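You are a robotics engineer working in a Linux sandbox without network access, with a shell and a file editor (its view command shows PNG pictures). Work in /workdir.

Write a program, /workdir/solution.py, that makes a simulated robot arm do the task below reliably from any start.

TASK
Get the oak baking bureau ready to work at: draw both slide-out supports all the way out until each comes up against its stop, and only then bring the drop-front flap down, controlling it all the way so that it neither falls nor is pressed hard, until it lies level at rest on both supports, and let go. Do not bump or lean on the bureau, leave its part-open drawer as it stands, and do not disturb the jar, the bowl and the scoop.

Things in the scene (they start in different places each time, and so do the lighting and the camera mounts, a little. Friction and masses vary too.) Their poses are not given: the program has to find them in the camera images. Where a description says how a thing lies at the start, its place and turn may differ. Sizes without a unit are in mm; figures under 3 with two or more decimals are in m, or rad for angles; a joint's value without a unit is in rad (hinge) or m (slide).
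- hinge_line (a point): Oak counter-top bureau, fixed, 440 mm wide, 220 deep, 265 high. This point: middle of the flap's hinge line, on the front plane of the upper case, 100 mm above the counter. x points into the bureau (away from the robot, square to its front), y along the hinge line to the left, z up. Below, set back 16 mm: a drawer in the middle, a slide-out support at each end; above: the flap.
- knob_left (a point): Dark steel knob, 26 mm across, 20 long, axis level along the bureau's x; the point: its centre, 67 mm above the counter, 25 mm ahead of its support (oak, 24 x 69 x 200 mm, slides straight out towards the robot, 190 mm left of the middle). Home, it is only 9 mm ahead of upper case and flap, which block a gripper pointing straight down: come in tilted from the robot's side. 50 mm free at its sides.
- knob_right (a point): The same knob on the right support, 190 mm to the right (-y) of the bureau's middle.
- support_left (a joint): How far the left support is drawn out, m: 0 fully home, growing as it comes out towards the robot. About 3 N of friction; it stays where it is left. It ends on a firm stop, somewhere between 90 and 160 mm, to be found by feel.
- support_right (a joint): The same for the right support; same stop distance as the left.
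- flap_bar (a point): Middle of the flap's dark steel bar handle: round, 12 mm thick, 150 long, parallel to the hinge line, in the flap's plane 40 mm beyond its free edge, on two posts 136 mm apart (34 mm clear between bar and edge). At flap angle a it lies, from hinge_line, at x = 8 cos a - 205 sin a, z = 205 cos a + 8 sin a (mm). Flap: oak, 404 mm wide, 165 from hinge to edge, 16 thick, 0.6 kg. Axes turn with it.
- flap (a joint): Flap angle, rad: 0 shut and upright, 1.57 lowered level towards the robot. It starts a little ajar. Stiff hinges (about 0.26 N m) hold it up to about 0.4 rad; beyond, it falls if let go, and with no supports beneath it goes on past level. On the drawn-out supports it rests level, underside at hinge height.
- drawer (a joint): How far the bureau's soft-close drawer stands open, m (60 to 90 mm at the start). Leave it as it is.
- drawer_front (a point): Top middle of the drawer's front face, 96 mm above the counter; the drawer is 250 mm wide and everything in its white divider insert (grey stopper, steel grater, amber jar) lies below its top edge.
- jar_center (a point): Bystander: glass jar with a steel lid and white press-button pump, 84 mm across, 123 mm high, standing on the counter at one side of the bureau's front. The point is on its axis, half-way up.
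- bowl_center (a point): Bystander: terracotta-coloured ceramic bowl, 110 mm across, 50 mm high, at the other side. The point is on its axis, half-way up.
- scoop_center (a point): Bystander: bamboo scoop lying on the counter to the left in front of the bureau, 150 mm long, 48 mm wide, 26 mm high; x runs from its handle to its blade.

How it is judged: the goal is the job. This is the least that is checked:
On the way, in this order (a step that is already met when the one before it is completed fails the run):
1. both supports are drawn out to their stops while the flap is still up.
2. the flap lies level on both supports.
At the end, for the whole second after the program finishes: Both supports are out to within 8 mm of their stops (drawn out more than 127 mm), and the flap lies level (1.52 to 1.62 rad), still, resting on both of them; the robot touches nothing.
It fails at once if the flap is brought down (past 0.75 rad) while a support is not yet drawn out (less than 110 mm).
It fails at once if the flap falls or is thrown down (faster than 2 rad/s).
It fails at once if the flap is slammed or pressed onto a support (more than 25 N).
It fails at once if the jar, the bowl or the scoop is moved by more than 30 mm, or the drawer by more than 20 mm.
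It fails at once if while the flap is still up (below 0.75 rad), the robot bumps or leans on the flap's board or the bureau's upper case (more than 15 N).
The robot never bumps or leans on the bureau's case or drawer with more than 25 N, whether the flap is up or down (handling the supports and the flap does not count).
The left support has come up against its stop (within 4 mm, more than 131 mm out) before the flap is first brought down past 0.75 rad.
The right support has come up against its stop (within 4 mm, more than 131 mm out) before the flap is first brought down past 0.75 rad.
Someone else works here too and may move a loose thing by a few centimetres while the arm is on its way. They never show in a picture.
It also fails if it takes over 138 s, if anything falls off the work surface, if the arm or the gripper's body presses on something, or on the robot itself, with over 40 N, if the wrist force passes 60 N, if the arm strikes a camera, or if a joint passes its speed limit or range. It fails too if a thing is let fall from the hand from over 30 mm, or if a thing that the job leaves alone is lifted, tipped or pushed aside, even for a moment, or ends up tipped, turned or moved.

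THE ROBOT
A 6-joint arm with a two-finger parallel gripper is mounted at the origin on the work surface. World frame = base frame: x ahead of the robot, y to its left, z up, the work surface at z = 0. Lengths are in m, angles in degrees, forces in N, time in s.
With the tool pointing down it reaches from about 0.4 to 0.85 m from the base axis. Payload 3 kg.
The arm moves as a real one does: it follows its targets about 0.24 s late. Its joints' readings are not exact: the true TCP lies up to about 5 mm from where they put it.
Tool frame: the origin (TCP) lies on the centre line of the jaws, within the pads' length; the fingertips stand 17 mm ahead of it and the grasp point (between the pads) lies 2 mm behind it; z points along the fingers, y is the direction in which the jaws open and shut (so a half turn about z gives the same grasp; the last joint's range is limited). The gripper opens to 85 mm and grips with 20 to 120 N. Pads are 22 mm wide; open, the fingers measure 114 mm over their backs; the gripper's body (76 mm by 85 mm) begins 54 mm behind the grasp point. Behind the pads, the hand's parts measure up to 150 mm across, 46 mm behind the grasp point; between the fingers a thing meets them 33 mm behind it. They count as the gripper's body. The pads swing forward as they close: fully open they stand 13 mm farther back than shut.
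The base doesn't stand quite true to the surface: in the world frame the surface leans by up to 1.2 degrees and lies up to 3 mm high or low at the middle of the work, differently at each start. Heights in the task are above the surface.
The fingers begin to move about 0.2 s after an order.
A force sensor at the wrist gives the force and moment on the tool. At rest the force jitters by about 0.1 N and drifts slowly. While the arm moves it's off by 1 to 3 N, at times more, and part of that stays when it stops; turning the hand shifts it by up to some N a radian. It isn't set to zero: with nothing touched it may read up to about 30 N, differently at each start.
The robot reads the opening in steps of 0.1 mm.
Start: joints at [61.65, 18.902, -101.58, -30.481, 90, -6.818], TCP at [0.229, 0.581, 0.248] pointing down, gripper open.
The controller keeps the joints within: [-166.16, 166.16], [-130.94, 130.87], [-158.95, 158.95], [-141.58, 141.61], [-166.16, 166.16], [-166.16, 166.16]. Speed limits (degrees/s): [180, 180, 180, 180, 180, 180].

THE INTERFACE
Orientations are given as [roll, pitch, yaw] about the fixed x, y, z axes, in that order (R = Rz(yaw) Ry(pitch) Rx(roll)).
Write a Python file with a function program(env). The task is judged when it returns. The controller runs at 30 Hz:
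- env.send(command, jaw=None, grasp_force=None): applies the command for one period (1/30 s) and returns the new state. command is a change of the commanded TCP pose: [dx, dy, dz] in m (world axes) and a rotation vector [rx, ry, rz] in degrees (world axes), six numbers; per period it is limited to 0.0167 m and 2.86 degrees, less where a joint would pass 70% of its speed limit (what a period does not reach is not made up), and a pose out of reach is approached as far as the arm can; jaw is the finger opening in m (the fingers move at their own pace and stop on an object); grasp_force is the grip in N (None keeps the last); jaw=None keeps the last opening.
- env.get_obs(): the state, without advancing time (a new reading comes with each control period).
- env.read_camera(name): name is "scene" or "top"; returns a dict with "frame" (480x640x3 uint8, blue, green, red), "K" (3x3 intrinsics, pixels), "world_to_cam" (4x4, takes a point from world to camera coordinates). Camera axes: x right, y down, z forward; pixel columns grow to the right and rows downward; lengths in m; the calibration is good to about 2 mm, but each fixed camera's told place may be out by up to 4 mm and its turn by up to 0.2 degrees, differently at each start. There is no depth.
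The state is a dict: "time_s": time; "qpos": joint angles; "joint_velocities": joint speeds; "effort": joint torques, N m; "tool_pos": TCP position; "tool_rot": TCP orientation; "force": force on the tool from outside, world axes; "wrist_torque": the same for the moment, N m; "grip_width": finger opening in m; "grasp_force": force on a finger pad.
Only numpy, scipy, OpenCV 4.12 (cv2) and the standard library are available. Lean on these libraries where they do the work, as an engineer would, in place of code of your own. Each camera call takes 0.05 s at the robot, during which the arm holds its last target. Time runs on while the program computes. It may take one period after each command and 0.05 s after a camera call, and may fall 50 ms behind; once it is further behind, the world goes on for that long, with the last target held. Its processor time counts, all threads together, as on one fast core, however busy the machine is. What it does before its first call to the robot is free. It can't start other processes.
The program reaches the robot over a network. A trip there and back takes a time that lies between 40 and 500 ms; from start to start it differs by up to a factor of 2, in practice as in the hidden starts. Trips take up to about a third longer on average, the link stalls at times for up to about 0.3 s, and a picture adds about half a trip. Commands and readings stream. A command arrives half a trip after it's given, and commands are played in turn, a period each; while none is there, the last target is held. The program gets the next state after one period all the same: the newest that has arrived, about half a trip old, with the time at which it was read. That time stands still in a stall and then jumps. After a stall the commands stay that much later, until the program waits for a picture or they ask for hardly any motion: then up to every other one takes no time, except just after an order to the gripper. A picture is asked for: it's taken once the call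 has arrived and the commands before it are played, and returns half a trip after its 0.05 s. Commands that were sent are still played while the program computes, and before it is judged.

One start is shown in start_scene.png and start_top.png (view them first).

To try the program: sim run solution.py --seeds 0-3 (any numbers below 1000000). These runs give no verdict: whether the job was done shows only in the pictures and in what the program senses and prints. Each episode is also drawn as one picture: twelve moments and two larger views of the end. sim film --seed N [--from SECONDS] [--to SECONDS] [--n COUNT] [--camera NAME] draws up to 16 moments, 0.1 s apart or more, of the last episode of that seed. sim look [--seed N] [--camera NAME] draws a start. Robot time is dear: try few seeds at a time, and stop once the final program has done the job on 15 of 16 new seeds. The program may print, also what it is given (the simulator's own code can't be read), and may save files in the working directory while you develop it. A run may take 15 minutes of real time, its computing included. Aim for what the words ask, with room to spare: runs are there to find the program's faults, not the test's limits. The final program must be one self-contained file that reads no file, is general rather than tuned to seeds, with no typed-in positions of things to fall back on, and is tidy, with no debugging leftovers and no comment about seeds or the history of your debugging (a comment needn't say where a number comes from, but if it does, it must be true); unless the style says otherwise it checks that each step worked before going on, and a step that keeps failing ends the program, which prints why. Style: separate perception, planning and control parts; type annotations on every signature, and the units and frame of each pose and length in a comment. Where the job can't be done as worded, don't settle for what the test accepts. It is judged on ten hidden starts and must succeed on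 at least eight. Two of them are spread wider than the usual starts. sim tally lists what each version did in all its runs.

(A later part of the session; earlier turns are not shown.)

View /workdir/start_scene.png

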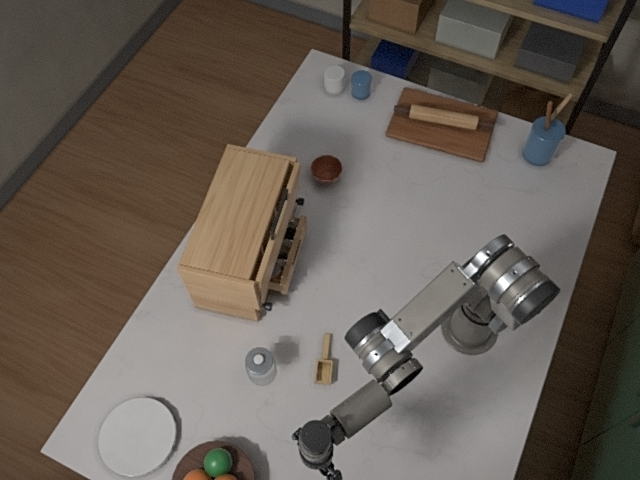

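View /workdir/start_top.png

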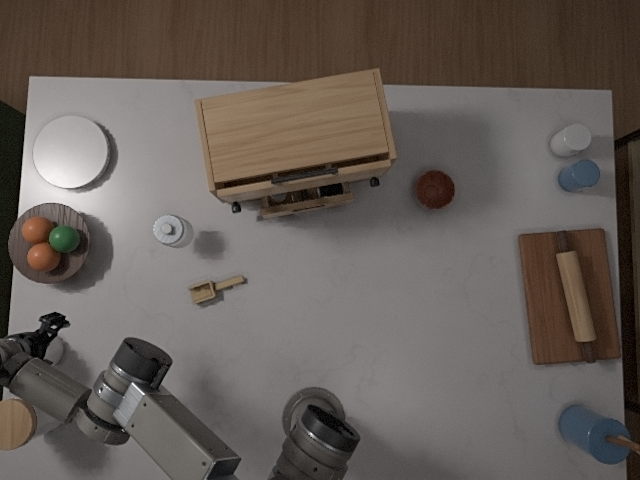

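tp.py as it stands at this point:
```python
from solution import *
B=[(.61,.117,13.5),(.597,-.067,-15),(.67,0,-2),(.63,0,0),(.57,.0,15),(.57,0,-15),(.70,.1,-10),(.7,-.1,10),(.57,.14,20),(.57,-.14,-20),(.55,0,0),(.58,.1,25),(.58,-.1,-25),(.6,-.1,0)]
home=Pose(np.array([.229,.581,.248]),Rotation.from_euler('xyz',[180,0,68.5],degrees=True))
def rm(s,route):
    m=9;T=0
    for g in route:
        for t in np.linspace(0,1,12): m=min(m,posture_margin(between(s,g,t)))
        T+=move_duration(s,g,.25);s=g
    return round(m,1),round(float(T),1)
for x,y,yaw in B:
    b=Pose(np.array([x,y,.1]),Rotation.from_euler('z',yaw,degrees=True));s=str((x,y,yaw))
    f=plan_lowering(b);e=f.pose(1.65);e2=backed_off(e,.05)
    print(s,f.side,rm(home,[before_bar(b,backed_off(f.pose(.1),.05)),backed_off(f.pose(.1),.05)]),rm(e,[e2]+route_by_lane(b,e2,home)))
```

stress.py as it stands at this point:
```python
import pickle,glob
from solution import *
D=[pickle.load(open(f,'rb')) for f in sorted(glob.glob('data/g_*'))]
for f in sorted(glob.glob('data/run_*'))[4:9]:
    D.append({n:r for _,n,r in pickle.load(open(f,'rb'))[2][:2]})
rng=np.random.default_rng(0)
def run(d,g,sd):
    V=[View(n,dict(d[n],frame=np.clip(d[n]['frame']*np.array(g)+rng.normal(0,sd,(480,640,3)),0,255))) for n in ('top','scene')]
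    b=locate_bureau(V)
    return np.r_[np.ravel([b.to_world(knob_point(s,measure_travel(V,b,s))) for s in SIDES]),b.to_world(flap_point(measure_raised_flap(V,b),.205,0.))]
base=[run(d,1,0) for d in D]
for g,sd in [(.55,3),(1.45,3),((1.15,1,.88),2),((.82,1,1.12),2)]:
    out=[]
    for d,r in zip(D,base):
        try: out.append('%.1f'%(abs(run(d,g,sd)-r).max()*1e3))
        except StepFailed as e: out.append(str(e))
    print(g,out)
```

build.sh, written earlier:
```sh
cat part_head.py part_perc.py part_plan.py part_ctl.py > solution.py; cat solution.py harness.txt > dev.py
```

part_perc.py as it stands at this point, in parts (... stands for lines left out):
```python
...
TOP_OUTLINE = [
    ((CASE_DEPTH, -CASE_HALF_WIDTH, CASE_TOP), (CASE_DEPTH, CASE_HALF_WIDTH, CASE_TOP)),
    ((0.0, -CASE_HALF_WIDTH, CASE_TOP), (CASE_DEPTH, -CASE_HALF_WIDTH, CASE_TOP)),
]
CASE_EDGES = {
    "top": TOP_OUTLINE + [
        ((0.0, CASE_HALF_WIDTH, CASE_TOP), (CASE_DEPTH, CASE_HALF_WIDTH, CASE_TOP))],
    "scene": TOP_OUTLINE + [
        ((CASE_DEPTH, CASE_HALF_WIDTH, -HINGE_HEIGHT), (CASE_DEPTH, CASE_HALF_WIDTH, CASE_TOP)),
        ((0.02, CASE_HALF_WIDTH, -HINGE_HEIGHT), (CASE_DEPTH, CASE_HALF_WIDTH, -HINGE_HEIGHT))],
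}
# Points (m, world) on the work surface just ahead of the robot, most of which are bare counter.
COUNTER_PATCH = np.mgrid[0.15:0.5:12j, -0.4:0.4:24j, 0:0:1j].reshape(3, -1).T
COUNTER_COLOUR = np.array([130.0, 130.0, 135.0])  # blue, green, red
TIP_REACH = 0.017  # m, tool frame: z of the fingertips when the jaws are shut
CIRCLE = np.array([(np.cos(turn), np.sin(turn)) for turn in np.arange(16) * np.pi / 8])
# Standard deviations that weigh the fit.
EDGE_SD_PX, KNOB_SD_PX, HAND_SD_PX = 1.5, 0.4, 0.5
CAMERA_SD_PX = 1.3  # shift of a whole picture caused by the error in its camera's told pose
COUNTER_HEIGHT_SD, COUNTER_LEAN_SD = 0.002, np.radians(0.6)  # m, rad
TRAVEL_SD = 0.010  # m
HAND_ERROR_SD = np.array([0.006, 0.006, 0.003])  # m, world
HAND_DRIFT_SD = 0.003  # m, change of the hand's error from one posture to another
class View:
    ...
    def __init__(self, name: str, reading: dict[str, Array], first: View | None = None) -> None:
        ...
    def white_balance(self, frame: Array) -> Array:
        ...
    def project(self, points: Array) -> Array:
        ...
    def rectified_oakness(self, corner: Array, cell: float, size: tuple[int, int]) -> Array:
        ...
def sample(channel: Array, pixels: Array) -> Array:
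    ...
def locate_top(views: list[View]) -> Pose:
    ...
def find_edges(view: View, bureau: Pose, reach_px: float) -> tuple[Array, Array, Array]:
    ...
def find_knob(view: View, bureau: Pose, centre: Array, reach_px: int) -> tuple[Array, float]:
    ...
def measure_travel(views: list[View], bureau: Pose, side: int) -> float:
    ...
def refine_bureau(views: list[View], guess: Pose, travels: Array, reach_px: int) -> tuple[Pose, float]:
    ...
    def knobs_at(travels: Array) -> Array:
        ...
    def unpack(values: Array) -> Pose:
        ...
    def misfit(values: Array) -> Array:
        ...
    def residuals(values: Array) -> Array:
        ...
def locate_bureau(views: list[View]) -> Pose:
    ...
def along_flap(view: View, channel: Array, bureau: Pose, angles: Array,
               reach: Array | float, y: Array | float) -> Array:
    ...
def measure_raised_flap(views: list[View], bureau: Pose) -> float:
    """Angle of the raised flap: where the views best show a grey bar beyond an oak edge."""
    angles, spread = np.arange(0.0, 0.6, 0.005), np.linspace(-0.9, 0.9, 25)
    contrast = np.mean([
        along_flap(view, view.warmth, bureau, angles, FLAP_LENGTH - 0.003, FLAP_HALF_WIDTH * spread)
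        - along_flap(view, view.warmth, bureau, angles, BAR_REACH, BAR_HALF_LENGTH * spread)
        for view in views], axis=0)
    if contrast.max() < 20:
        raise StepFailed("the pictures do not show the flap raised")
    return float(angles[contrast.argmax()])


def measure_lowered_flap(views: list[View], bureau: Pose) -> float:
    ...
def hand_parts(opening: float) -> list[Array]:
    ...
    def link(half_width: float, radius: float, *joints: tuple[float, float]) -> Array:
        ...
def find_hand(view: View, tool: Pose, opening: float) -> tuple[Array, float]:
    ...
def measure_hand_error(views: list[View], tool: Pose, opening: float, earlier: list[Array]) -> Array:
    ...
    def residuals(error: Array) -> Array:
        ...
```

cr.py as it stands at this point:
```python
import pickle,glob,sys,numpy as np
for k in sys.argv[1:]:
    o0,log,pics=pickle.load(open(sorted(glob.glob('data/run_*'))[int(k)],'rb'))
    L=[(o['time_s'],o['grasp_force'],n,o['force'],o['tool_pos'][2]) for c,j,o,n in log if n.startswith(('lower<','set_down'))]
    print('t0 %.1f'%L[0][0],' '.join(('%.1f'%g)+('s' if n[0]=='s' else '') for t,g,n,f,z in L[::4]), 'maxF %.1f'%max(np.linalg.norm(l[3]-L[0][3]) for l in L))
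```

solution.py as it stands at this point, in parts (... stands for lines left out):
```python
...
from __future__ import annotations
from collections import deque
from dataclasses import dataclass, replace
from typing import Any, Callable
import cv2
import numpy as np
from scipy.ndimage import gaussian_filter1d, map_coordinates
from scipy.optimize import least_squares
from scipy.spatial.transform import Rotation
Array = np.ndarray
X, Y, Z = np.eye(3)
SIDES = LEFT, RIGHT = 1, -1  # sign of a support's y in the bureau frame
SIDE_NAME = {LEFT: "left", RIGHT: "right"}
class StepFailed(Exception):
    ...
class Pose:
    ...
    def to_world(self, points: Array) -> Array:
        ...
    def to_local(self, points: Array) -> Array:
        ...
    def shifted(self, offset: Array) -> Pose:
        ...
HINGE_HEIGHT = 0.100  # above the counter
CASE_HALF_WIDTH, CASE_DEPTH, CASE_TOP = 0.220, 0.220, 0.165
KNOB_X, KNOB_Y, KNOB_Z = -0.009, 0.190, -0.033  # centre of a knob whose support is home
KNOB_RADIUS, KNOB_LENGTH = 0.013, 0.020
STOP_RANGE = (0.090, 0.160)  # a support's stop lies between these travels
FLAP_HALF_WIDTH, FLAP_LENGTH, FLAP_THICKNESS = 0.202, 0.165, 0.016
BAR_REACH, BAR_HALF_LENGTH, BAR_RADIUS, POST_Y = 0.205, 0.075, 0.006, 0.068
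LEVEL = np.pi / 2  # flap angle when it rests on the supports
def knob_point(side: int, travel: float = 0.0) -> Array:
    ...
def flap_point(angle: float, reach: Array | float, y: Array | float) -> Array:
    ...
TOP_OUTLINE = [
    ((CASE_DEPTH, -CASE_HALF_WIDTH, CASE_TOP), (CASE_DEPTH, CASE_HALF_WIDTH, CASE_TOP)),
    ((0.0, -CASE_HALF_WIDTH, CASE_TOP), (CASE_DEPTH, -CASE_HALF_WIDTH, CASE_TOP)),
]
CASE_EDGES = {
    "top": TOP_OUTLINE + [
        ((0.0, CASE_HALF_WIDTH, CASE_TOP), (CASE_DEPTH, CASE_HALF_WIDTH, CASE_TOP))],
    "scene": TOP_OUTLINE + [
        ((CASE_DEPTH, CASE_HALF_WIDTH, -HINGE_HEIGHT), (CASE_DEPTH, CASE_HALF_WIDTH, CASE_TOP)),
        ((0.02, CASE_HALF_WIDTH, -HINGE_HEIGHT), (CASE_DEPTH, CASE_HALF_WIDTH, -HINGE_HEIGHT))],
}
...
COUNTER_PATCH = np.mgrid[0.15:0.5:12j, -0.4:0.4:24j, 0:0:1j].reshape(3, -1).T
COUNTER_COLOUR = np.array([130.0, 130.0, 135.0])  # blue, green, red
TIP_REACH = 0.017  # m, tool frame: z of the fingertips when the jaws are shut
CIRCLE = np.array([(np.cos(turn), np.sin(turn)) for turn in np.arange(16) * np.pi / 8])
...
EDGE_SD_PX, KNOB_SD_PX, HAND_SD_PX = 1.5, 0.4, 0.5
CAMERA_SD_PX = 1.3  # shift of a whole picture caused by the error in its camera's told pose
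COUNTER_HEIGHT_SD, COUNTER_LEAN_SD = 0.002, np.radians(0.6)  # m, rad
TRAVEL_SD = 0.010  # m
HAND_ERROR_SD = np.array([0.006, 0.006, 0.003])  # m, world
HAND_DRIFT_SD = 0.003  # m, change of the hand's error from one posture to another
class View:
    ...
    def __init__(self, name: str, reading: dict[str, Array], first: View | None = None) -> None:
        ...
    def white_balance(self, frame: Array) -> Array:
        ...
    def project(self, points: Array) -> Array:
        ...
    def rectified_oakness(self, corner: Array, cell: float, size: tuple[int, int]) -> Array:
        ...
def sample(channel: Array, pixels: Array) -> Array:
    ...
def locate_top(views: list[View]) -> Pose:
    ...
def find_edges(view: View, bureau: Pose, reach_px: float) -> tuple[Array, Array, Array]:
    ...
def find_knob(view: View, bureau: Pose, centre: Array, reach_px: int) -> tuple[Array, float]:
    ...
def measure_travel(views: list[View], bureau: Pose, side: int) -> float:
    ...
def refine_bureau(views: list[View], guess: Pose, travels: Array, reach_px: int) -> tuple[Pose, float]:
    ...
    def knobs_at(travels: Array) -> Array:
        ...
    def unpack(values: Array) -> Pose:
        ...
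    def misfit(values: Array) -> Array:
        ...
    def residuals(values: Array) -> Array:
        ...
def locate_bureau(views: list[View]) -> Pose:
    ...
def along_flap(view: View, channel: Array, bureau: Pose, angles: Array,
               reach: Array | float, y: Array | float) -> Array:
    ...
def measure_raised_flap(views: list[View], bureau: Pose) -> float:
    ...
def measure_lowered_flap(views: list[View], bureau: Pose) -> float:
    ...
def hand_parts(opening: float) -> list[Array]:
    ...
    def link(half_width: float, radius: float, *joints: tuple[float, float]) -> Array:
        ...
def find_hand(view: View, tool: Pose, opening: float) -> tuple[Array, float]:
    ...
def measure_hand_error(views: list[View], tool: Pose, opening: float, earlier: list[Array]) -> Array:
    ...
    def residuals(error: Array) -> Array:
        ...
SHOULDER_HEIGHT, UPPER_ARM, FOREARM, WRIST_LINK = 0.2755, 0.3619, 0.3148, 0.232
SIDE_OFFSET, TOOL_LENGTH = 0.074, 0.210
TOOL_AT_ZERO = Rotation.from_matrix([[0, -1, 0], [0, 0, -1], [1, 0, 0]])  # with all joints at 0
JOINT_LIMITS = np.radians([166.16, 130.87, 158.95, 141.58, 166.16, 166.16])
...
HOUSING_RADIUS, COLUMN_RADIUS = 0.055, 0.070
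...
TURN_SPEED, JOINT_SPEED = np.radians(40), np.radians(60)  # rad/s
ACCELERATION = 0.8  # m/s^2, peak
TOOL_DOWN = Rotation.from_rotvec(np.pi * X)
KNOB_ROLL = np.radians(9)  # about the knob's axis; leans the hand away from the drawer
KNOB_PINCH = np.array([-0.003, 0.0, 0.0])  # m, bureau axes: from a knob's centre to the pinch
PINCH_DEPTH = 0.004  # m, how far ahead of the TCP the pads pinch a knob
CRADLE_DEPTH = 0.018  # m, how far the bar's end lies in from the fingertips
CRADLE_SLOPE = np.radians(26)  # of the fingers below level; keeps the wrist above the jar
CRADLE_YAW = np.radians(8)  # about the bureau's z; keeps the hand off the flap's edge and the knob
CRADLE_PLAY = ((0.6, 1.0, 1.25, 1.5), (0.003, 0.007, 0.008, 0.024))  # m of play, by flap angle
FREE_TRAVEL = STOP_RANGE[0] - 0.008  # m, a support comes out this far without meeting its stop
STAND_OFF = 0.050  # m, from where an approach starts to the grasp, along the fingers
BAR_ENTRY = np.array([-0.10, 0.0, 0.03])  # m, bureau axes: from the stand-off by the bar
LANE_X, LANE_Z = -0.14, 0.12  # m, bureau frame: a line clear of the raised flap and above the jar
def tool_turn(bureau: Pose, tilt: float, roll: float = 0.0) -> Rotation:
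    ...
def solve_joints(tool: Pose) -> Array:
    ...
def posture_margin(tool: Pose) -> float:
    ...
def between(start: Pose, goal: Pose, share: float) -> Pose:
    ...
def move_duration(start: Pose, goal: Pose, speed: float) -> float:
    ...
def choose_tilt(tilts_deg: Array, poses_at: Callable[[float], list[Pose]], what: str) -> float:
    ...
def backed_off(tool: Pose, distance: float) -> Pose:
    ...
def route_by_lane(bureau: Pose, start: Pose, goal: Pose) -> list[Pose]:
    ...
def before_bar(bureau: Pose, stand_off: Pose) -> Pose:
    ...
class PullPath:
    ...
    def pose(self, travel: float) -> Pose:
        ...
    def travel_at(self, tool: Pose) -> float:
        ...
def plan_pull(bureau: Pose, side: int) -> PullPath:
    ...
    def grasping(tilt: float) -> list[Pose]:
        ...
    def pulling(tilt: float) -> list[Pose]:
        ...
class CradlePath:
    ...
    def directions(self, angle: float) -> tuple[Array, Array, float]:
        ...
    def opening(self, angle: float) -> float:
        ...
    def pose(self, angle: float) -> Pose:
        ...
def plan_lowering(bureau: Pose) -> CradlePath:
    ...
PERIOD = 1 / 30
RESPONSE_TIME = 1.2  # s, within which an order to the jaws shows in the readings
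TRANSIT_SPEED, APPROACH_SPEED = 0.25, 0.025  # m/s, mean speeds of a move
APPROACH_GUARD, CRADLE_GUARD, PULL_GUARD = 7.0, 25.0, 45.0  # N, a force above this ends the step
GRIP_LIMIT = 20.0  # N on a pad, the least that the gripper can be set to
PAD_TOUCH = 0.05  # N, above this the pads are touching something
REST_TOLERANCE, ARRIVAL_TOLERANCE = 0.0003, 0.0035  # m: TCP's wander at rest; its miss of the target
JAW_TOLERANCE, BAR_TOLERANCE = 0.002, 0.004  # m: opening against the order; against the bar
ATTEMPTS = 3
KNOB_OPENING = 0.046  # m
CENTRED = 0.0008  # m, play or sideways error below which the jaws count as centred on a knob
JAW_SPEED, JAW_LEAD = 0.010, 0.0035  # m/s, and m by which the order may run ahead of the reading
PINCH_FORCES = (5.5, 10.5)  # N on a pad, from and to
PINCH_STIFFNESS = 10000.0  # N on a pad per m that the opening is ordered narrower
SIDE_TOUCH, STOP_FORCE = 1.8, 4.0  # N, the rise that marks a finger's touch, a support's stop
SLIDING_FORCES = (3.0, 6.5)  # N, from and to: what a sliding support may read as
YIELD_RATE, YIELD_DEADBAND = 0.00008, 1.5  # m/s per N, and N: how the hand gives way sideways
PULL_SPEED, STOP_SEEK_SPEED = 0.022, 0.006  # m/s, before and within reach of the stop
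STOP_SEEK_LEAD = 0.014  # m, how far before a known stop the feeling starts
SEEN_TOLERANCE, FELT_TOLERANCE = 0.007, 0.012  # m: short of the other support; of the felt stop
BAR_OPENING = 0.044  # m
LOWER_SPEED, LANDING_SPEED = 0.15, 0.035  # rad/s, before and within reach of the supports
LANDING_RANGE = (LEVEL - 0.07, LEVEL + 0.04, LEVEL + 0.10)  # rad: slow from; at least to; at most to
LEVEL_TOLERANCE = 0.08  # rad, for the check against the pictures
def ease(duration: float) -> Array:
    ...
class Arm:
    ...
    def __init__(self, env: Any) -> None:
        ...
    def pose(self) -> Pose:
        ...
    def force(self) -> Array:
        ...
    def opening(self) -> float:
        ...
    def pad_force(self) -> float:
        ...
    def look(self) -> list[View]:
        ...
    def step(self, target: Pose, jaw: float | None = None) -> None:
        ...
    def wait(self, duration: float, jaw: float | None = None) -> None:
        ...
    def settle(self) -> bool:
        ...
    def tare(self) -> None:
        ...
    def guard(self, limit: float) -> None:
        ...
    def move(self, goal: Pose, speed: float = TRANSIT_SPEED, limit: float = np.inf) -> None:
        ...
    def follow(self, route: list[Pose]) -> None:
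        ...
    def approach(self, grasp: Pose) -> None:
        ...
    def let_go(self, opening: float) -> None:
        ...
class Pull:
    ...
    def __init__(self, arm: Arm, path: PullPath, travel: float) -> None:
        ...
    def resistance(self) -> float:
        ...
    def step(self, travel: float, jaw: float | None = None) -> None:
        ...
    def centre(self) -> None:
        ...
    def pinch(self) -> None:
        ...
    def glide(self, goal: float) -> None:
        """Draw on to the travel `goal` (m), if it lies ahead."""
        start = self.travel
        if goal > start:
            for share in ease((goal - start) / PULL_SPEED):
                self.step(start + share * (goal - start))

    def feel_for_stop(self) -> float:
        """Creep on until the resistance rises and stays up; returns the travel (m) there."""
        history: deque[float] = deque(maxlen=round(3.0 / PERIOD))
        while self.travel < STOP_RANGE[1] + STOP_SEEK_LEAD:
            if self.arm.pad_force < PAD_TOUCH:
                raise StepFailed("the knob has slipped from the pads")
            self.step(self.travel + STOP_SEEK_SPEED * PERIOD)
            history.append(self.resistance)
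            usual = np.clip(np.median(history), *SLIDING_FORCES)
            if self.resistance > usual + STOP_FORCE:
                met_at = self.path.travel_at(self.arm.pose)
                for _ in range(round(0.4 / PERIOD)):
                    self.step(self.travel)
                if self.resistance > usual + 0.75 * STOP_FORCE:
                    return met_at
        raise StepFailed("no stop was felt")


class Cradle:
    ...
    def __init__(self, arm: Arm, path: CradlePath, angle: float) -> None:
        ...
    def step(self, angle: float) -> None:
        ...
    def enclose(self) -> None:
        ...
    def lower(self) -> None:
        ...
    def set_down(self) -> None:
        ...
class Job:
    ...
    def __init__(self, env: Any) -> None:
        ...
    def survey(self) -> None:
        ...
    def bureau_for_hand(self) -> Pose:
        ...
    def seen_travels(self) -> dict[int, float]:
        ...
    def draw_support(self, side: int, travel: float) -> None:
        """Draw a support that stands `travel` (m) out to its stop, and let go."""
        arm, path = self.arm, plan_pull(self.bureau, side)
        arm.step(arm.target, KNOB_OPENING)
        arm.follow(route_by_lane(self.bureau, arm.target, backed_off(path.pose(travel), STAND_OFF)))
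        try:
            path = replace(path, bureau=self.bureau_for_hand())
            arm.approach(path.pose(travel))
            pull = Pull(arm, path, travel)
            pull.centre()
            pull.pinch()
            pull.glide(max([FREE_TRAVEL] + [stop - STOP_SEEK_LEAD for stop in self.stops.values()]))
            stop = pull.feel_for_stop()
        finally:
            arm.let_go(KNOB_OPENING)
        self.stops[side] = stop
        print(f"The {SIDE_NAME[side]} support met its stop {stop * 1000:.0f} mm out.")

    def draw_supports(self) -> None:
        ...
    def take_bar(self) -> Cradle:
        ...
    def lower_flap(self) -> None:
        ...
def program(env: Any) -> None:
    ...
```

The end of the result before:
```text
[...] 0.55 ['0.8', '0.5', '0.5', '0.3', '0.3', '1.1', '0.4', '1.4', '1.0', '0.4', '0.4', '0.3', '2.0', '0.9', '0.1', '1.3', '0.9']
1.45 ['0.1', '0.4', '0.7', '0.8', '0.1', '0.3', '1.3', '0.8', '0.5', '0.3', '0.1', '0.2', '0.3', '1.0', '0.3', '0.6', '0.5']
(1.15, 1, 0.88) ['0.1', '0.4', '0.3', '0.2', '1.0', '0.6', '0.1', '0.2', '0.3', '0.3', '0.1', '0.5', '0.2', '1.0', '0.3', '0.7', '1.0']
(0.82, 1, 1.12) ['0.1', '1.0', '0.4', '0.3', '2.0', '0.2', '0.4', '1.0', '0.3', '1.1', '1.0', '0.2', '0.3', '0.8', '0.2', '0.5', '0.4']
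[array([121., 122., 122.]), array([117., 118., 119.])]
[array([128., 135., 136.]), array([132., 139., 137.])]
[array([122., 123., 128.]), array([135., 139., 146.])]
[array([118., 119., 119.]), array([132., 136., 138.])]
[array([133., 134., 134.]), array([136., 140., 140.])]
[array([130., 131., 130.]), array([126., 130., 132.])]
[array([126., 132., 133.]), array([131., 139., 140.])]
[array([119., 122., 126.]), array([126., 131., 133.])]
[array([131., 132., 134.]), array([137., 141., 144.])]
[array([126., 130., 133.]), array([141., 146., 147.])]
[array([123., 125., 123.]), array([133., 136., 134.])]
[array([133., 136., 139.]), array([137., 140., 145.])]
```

```bash
cd /workdir && sed -i 's/COUNTER_COLOUR = np.array(\[130.0, 130.0, 135.0\])/COUNTER_COLOUR = np.array([130.0, 133.0, 135.0])/; s/if contrast.max() < 20:/if contrast.max() < 12:/' part_perc.py && sh build.sh && cat > hz.py <<'E'
import pickle,glob
from solution import *
np.set_printoptions(precision=3,suppress=True,linewidth=200)
def j4(tool):
    q=solve_joints(tool); l=np.array([q[1],q[1]-q[2]])
    out,up=np.array([np.sin(l),np.cos(l)])@[UPPER_ARM,FOREARM]
    return np.array([out*np.cos(q[0]),out*np.sin(q[0]),SHOULDER_HEIGHT+up])
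ims=[]
for f in sorted(glob.glob('data/g_*')):
    d=pickle.load(open(f,'rb'));V=[View(n,d[n]) for n in ('top','scene')];b=locate_bureau(V)
    im=d['top']['frame'].copy()
    for s in SIDES:
        p=plan_pull(b,s)
        P=np.array([j4(backed_off(p.pose(0),.05))]+[j4(p.pose(t)) for t in np.linspace(0,.14,8)])
        print(s,np.degrees([p.first_tilt,p.last_tilt]),P[P[:,2].argmin()],end=' | ')
        for q in P:
            cv2.circle(im,tuple(np.round(V[0].project(q*(1,1,0))).astype(int)),2,(0,0,255) if q[2]<.1 else (0,255,0),-1)
    c=plan_lowering(b);P=np.array([j4(c.pose(a)) for a in np.linspace(0,1.65,8)]);print(c.side,P[P[:,2].argmin()])
    ims.append(im[40:440,100:540])
cv2.imwrite('a.png',np.vstack([np.hstack(ims[i:i+4]) for i in (0,4,8)]))
E
python3 hz.py
```

View /workdir/a.png

```text
1 [40. 22.] [0.283 0.142 0.086] | -1 [43. 34.] [ 0.301 -0.124  0.093] | 1 [0.188 0.125 0.289]
1 [40. 28.] [0.34  0.109 0.089] | -1 [42. 33.] [ 0.301 -0.167  0.09 ] | 1 [0.25  0.114 0.302]
1 [42. 33.] [0.334 0.07  0.088] | -1 [37. 10.] [ 0.204 -0.171  0.11 ] | 1 [0.299 0.107 0.355]
1 [42. 33.] [0.319 0.123 0.086] | -1 [39. 12.] [ 0.239 -0.139  0.101] | 1 [0.272 0.15  0.35 ]
1 [39. 21.] [0.317 0.061 0.087] | -1 [43. 43.] [ 0.3   -0.21   0.097] | 1 [0.196 0.059 0.234]
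1 [39. 27.] [0.352 0.053 0.089] | -1 [43. 40.] [ 0.301 -0.222  0.09 ] | 1 [0.242 0.063 0.264]
1 [40. 31.] [0.367 0.099 0.088] | -1 [42. 33.] [ 0.308 -0.18   0.088] | 1 [0.283 0.112 0.309]
1 [40. 25.] [0.304 0.115 0.09 ] | -1 [43. 22.] [ 0.263 -0.15   0.088] | 1 [0.227 0.121 0.319]
1 [41. 32.] [0.358 0.125 0.086] | -1 [41. 29.] [ 0.302 -0.155  0.09 ] | 1 [0.285 0.139 0.325]
1 [40. 25.] [0.331 0.048 0.085] | -1 [43. 37.] [ 0.266 -0.217  0.091] | 1 [0.231 0.061 0.282]
1 [40. 31.] [0.361 0.065 0.09 ] | -1 [42. 33.] [ 0.276 -0.204  0.088] | 1 [0.28  0.085 0.312]
1 [40. 31.] [0.357 0.085 0.091] | -1 [42. 27.] [ 0.268 -0.182  0.086] | 1 [0.29  0.108 0.328]
```

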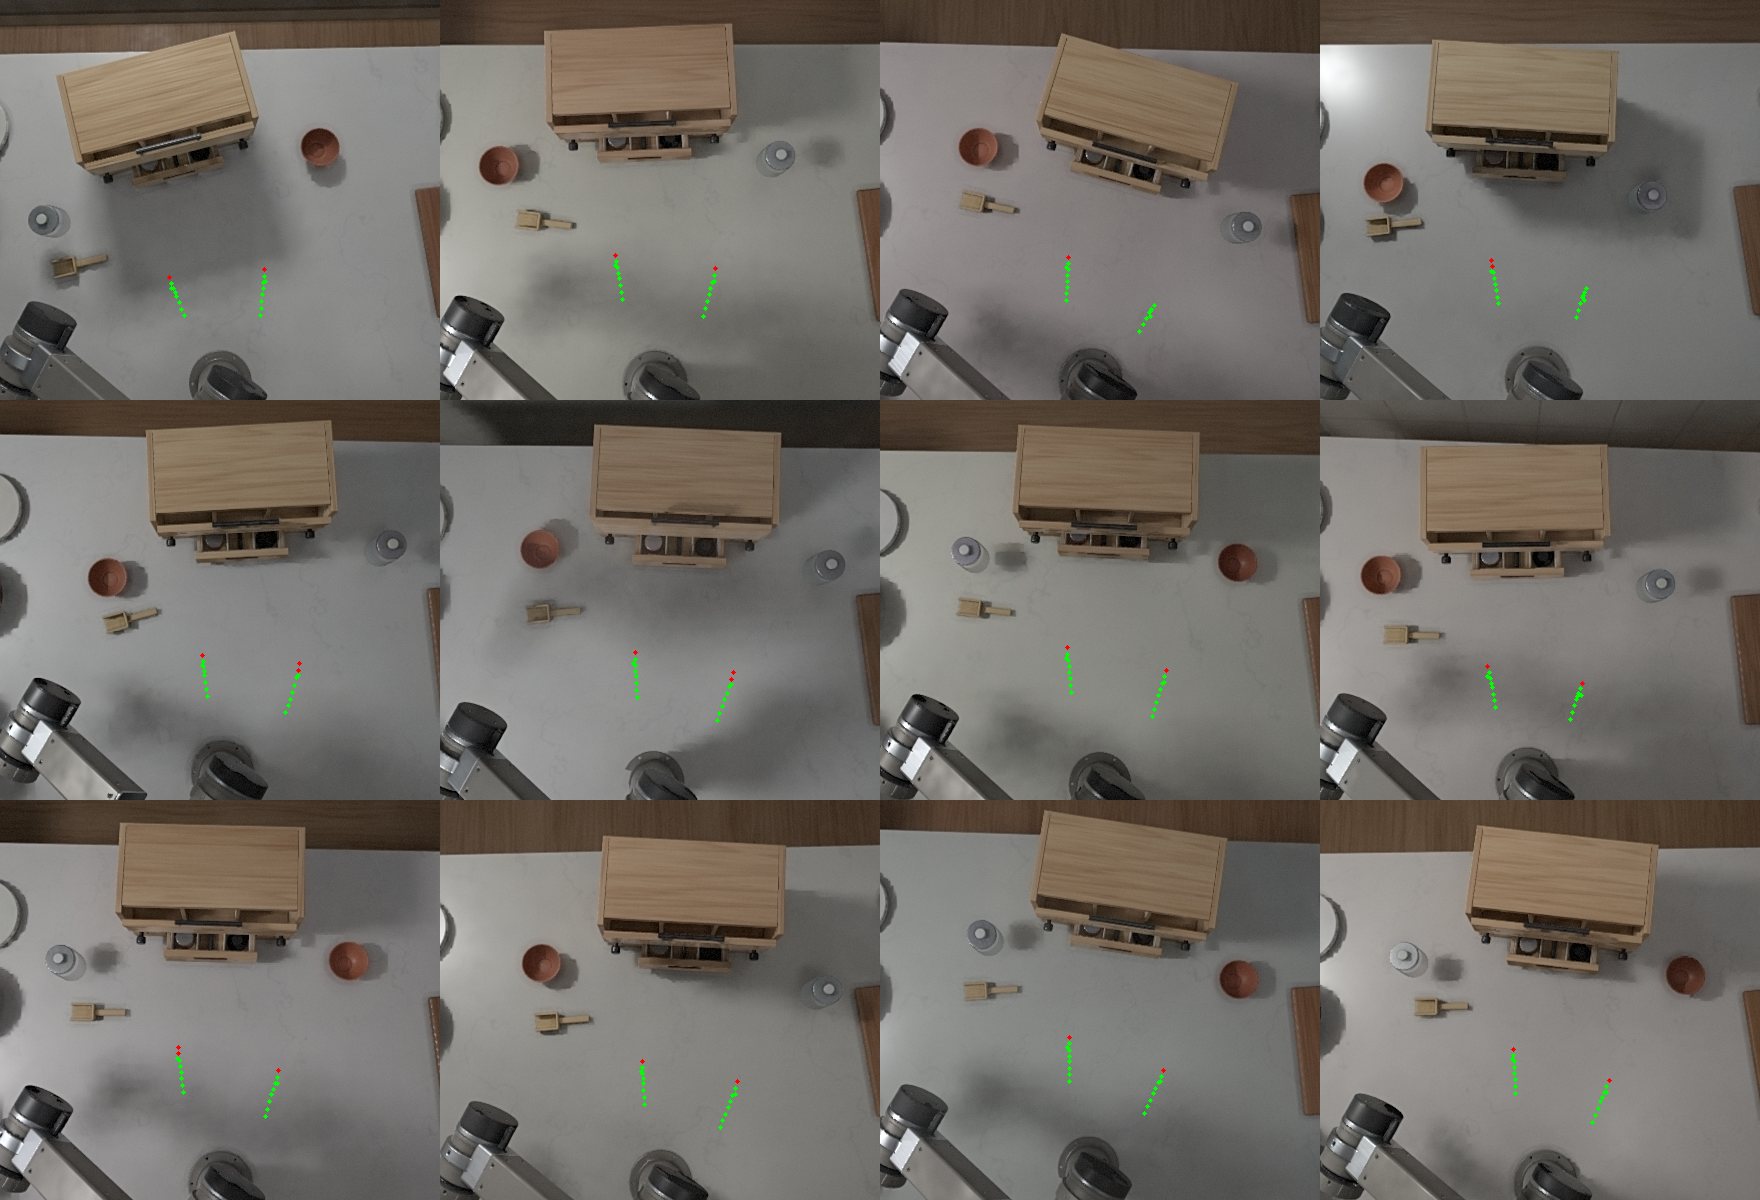

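```bash
cd /workdir && awk 'length>110{print FILENAME": "FNR": "length}' solution.py; python3 -m pyflakes solution.py 2>&1 | head; python3 tp.py 2>&1 | tail -8; python3 stress.py | cut -c1-150; sim run solution.py --seeds 100-103
```

```text
(0.7, 0.1, -10) -1 (2.2, 5.0) (2.1, 5.5)
(0.7, -0.1, 10) 1 (6.1, 5.4) (0.6, 5.3)
(0.57, 0.14, 20) -1 (4.5, 4.4) (3.8, 5.0)
(0.57, -0.14, -20) 1 (9, 3.4) (4.4, 5.1)
(0.55, 0, 0) 1 (9, 2.9) (2.5, 4.6)
(0.58, 0.1, 25) -1 (5.4, 4.3) (3.4, 5.1)
(0.58, -0.1, -25) 1 (9, 3.2) (5.4, 5.2)
(0.6, -0.1, 0) -1 (4.7, 4.8) (4.2, 5.7)
0.55 ['0.8', '0.5', '0.5', '0.3', '0.3', '1.1', '0.4', '1.4', '1.0', '0.4', '1.2', '0.3', '1.9', '0.9', '0.9', '1.3', '0.9']
1.45 ['0.1', '0.3', '0.7', '0.8', '0.1', '0.3', '1.3', '0.8', '0.5', '0.3', '0.1', '0.2', '0.3', '0.3', '0.3', '0.6', '0.5']
(1.15, 1, 0.88) ['0.1', '0.4', '0.3', '0.2', '1.0', '0.6', '0.1', '0.2', '0.3', '0.3', '0.1', '0.5', '0.2', '0.1', '0.4', '0.7', '1.0']
(0.82, 1, 1.12) ['0.1', '1.0', '0.4', '0.3', '0.9', '0.2', '0.4', '1.0', '0.3', '1.1', '1.0', '0.2', '0.3', '0.2', '0.2', '0.5', '0.4']
seed 100: ran (92.24 s, 1.06 s of it while the program computed)
  peaks (forces smoothed over 0.04 s; joint_speed as a share of its limit): {'wrist_N': 29.88, 'joint_speed': 0.49}
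  printed:
    The left support met its stop 131 mm out.
    The right support met its stop 133 mm out.
    The pictures show them 131 and 133 mm out.
    The flap rests on the supports; the pictures show it at 1.59 rad.
seed 101: ran (92.24 s, 1.34 s of it while the program computed)
  peaks (forces smoothed over 0.04 s; joint_speed as a share of its limit): {'wrist_N': 24.94, 'joint_speed': 0.49}
  printed:
    The left support met its stop 132 mm out.
    The right support met its stop 133 mm out.
    The pictures show them 131 and 133 mm out.
    The flap rests on the supports; the pictures show it at 1.59 rad.
seed 102: ran (95.83 s, 1.02 s of it while the program computed)
  peaks (forces smoothed over 0.04 s; joint_speed as a share of its limit): {'wrist_N': 32.95, 'joint_speed': 0.5}
  printed:
    The left support met its stop 130 mm out.
    The right support met its stop 132 mm out.
    The pictures show them 131 and 132 mm out.
    The flap rests on the supports; the pictures show it at 1.58 rad.
seed 103: ran (94.63 s, 1.02 s of it while the program computed)
  peaks (forces smoothed over 0.04 s; joint_speed as a share of its limit): {'wrist_N': 27.45, 'joint_speed': 0.49}
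  printed:
    The left support met its stop 132 mm out.
    The right support met its stop 133 mm out.
    The pictures show them 131 and 132 mm out.
    The flap rests on the supports; the pictures show it at 1.54 rad.
seed 100 drawn, picture: /workdir/pics/film_26_100.png
seed 101 drawn, picture: /workdir/pics/film_26_101.png
seed 102 drawn, picture: /workdir/pics/film_26_102.png
seed 103 drawn, picture: /workdir/pics/film_26_103.png
4 run
```

View /workdir/pics/film_26_102.png

View /workdir/pics/film_26_103.png

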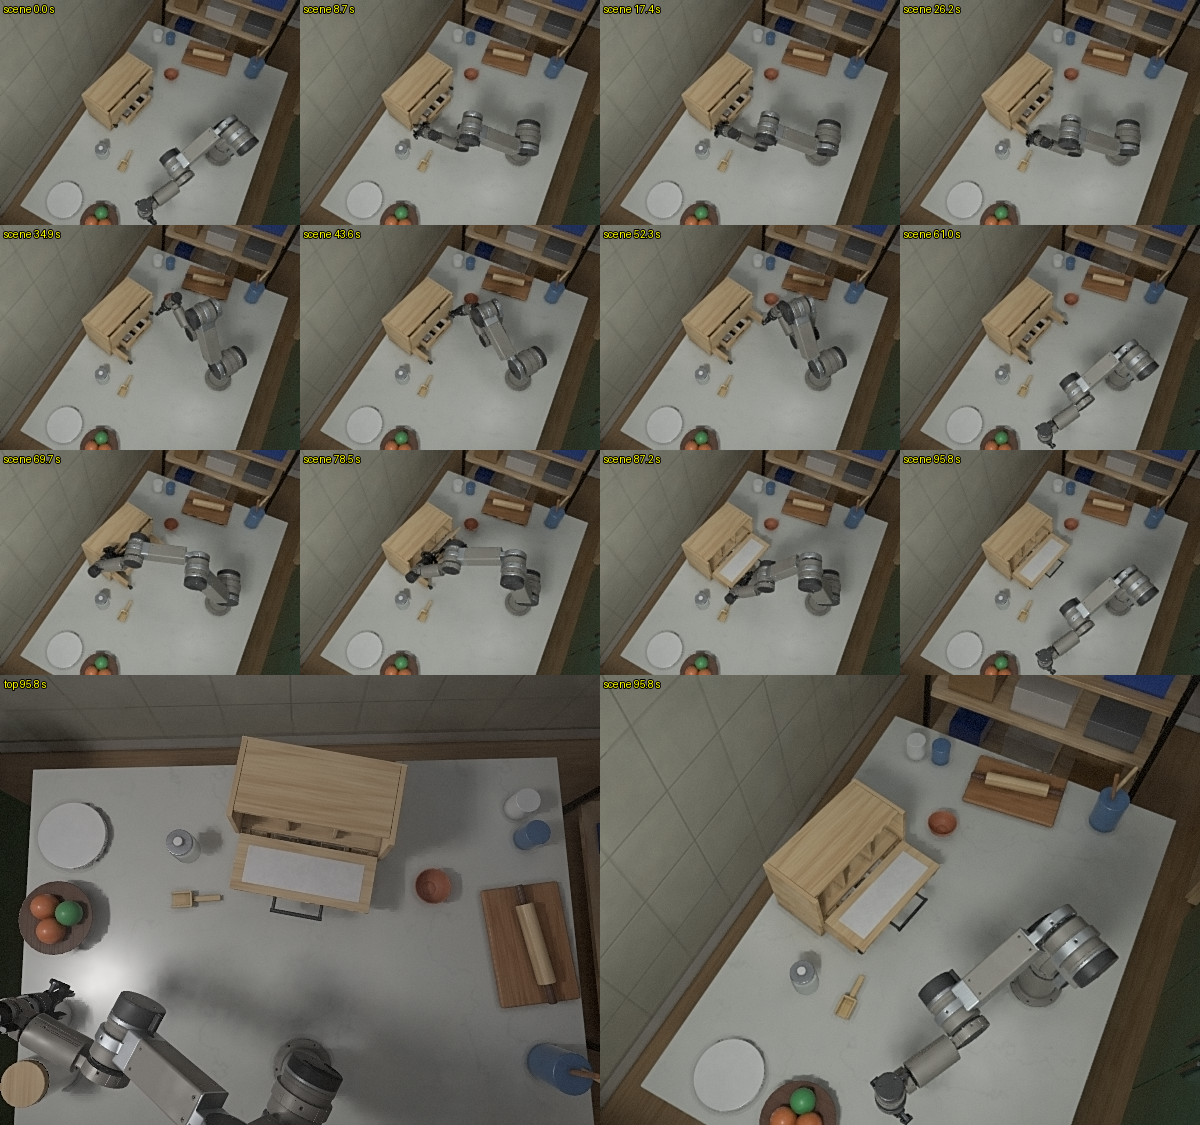

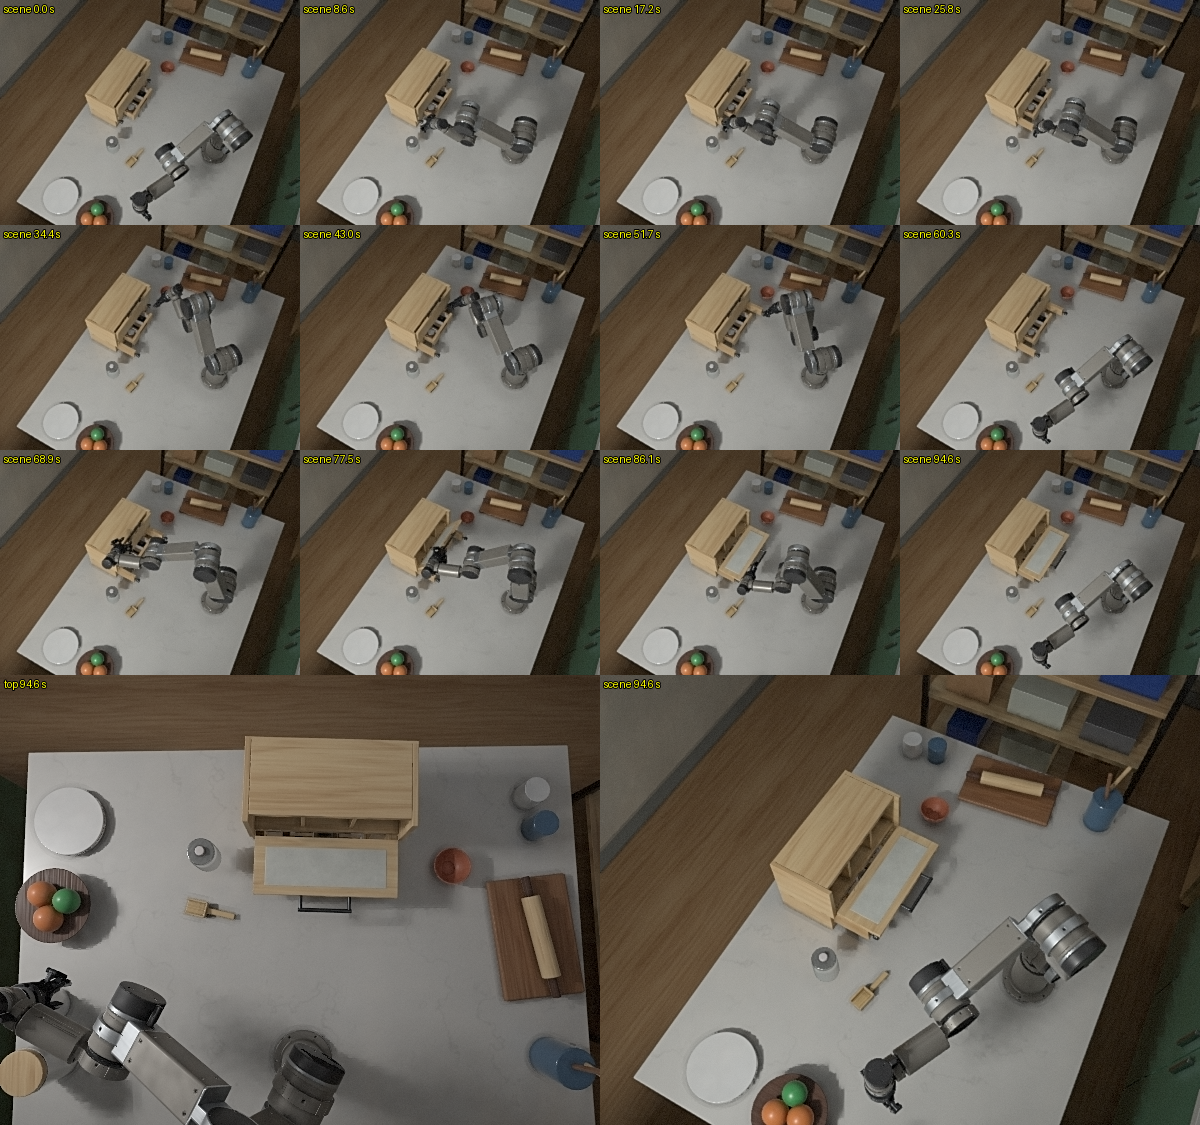

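```bash
cd /workdir && cat > pk.py <<'E'
import pickle,glob,sys
from solution import *
import itertools
np.set_printoptions(precision=1,suppress=True,linewidth=200)
import matplotlib; matplotlib.use('Agg'); import matplotlib.pyplot as plt
fs=sorted(glob.glob('data/run_*'))[int(sys.argv[1]):int(sys.argv[2])]
fig,ax=plt.subplots(len(fs),1,figsize=(18,3.2*len(fs)),squeeze=False)
for a,f in zip(ax[:,0],fs):
    o0,log,pics=pickle.load(open(f,'rb'))
    b=locate_bureau([View(n,r) for _,n,r in pics[:2]])
    F=b.rot.inv().apply(np.array([l[2]['force'] for l in log])-o0['force']);t=np.array([l[2]['time_s'] for l in log])
    P=b.to_local(np.array([l[2]['tool_pos'] for l in log]))
    for i in range(3): a.plot(t,F[:,i],label='xyz'[i])
    a.plot(t,[l[2]['grasp_force'] for l in log],'k',lw=.6); a.plot(t,P[:,0]*100,'m',lw=.6); a.grid(); a.set_ylim(-32,32)
    last=None
    for tt,l in zip(t,log):
        n=l[3].split('<')[0]
        if n!=last and n in('centre','pinch','glide','feel_for_stop','let_go','enclose','lower','set_down'): a.text(tt,-31,n,rotation=90,fontsize=7)
        last=n
plt.tight_layout();plt.savefig('a.png',dpi=90)
E
python3 pk.py 6 9 2>&1 | tail -3
```

```text
    import matplotlib; matplotlib.use('Agg'); import matplotlib.pyplot as plt
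    ^^^^^^^^^^^^^^^^^
ModuleNotFoundError: No module named 'matplotlib'
```

```bash
cd /workdir && cat > pk.py <<'E'
import pickle,glob,sys
from solution import *
fs=sorted(glob.glob('data/run_*'))[int(sys.argv[1]):int(sys.argv[2])]
ims=[]
for f in fs:
    o0,log,pics=pickle.load(open(f,'rb'))
    b=locate_bureau([View(n,r) for _,n,r in pics[:2]])
    F=b.rot.inv().apply(np.array([l[2]['force'] for l in log])-o0['force']);t=np.array([l[2]['time_s'] for l in log])
    P=b.to_local(np.array([l[2]['tool_pos'] for l in log]))
    im=np.full((340,1800,3),255,np.uint8); sx=1800/95
    for v in range(-30,31,10): cv2.line(im,(0,170-5*v),(1800,170-5*v),(215,215,215)); cv2.putText(im,str(v),(0,170-5*v),0,.4,(0,0,0))
    def pl(y,c): cv2.polylines(im,[np.c_[t*sx,170-5*np.array(y)].astype(np.int32)],False,c,1,cv2.LINE_AA)
    for i,c in enumerate([(0,0,255),(0,160,0),(255,0,0)]): pl(F[:,i],c)
    pl([l[2]['grasp_force'] for l in log],(0,0,0)); pl(P[:,0]*100,(255,0,255))
    last=None
    for k,(tt,l) in enumerate(zip(t,log)):
        n=l[3].split('<')[0]
        if n!=last and n in('centre','pinch','glide','feel_for_stop','let_go','enclose','lower','set_down'): cv2.putText(im,n[:6],(int(tt*sx),335),0,.4,(0,0,0)); cv2.line(im,(int(tt*sx),0),(int(tt*sx),325),(200,200,200))
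        last=n
    ims.append(im)
cv2.imwrite('a.png',np.vstack(ims))
E
python3 pk.py 6 9
```

View /workdir/a.png

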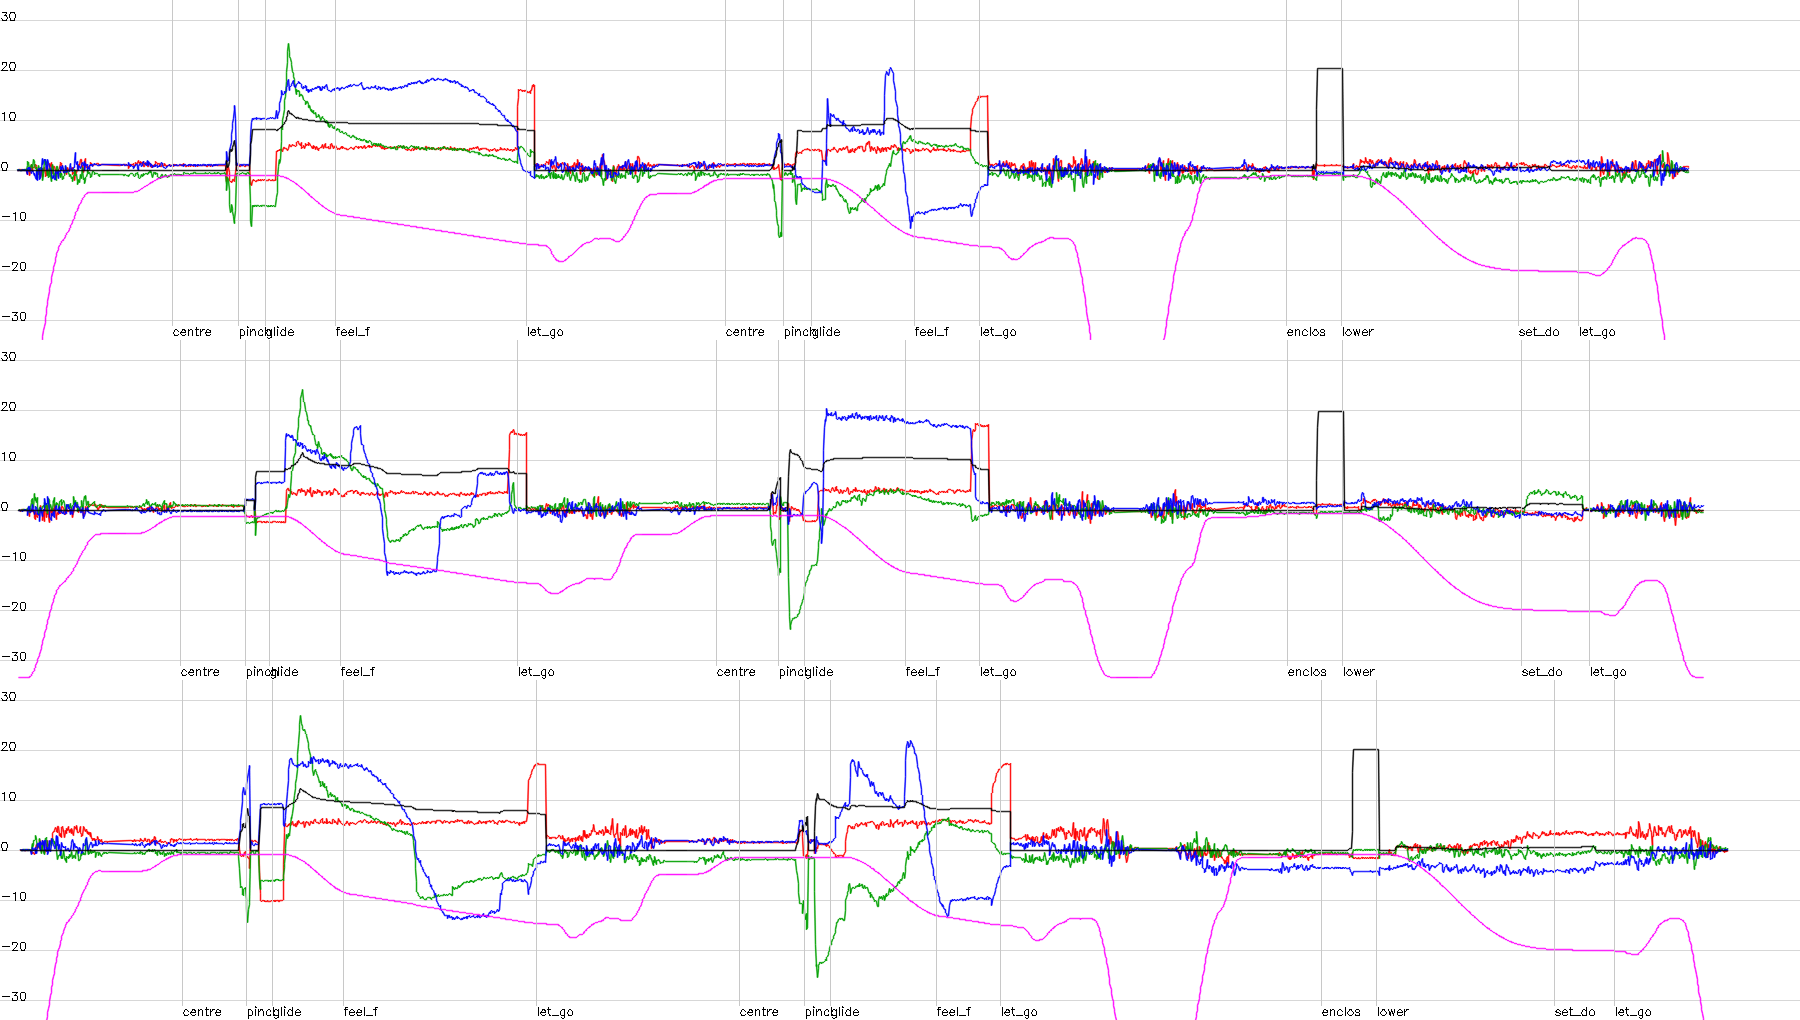

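```bash
cd /workdir && sim run solution.py --seeds 104-107
```

```text
seed 104: ran (92.53 s, 0.97 s of it while the program computed)
  peaks (forces smoothed over 0.04 s; joint_speed as a share of its limit): {'wrist_N': 33.68, 'joint_speed': 0.49}
  printed:
    The left support met its stop 129 mm out.
    The right support met its stop 132 mm out.
    The pictures show them 130 and 132 mm out.
    The flap rests on the supports; the pictures show it at 1.57 rad.
seed 105: ran (97.33 s, 1.49 s of it while the program computed)
  peaks (forces smoothed over 0.04 s; joint_speed as a share of its limit): {'wrist_N': 26.86, 'joint_speed': 0.49}
  printed:
    The left support met its stop 132 mm out.
    The right support met its stop 136 mm out.
    The pictures show them 133 and 134 mm out.
    The flap rests on the supports; the pictures show it at 1.55 rad.
seed 106: ran (98.41 s, 0.9 s of it while the program computed)
  peaks (forces smoothed over 0.04 s; joint_speed as a share of its limit): {'wrist_N': 36.67, 'joint_speed': 0.49}
  printed:
    The left support met its stop 131 mm out.
    The right support met its stop 134 mm out.
    The pictures show them 132 and 132 mm out.
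    The flap rests on the supports; the pictures show it at 1.54 rad.
seed 107: ran (97.69 s, 1.48 s of it while the program computed)
  peaks (forces smoothed over 0.04 s; joint_speed as a share of its limit): {'wrist_N': 27.59, 'joint_speed': 0.49}
  printed:
    The left support met its stop 131 mm out.
    The right support met its stop 134 mm out.
    The pictures show them 129 and 132 mm out.
    The flap rests on the supports; the pictures show it at 1.59 rad.
seed 104 drawn, picture: /workdir/pics/film_30_104.png
seed 105 drawn, picture: /workdir/pics/film_30_105.png
seed 106 drawn, picture: /workdir/pics/film_30_106.png
seed 107 drawn, picture: /workdir/pics/film_30_107.png
4 run
```

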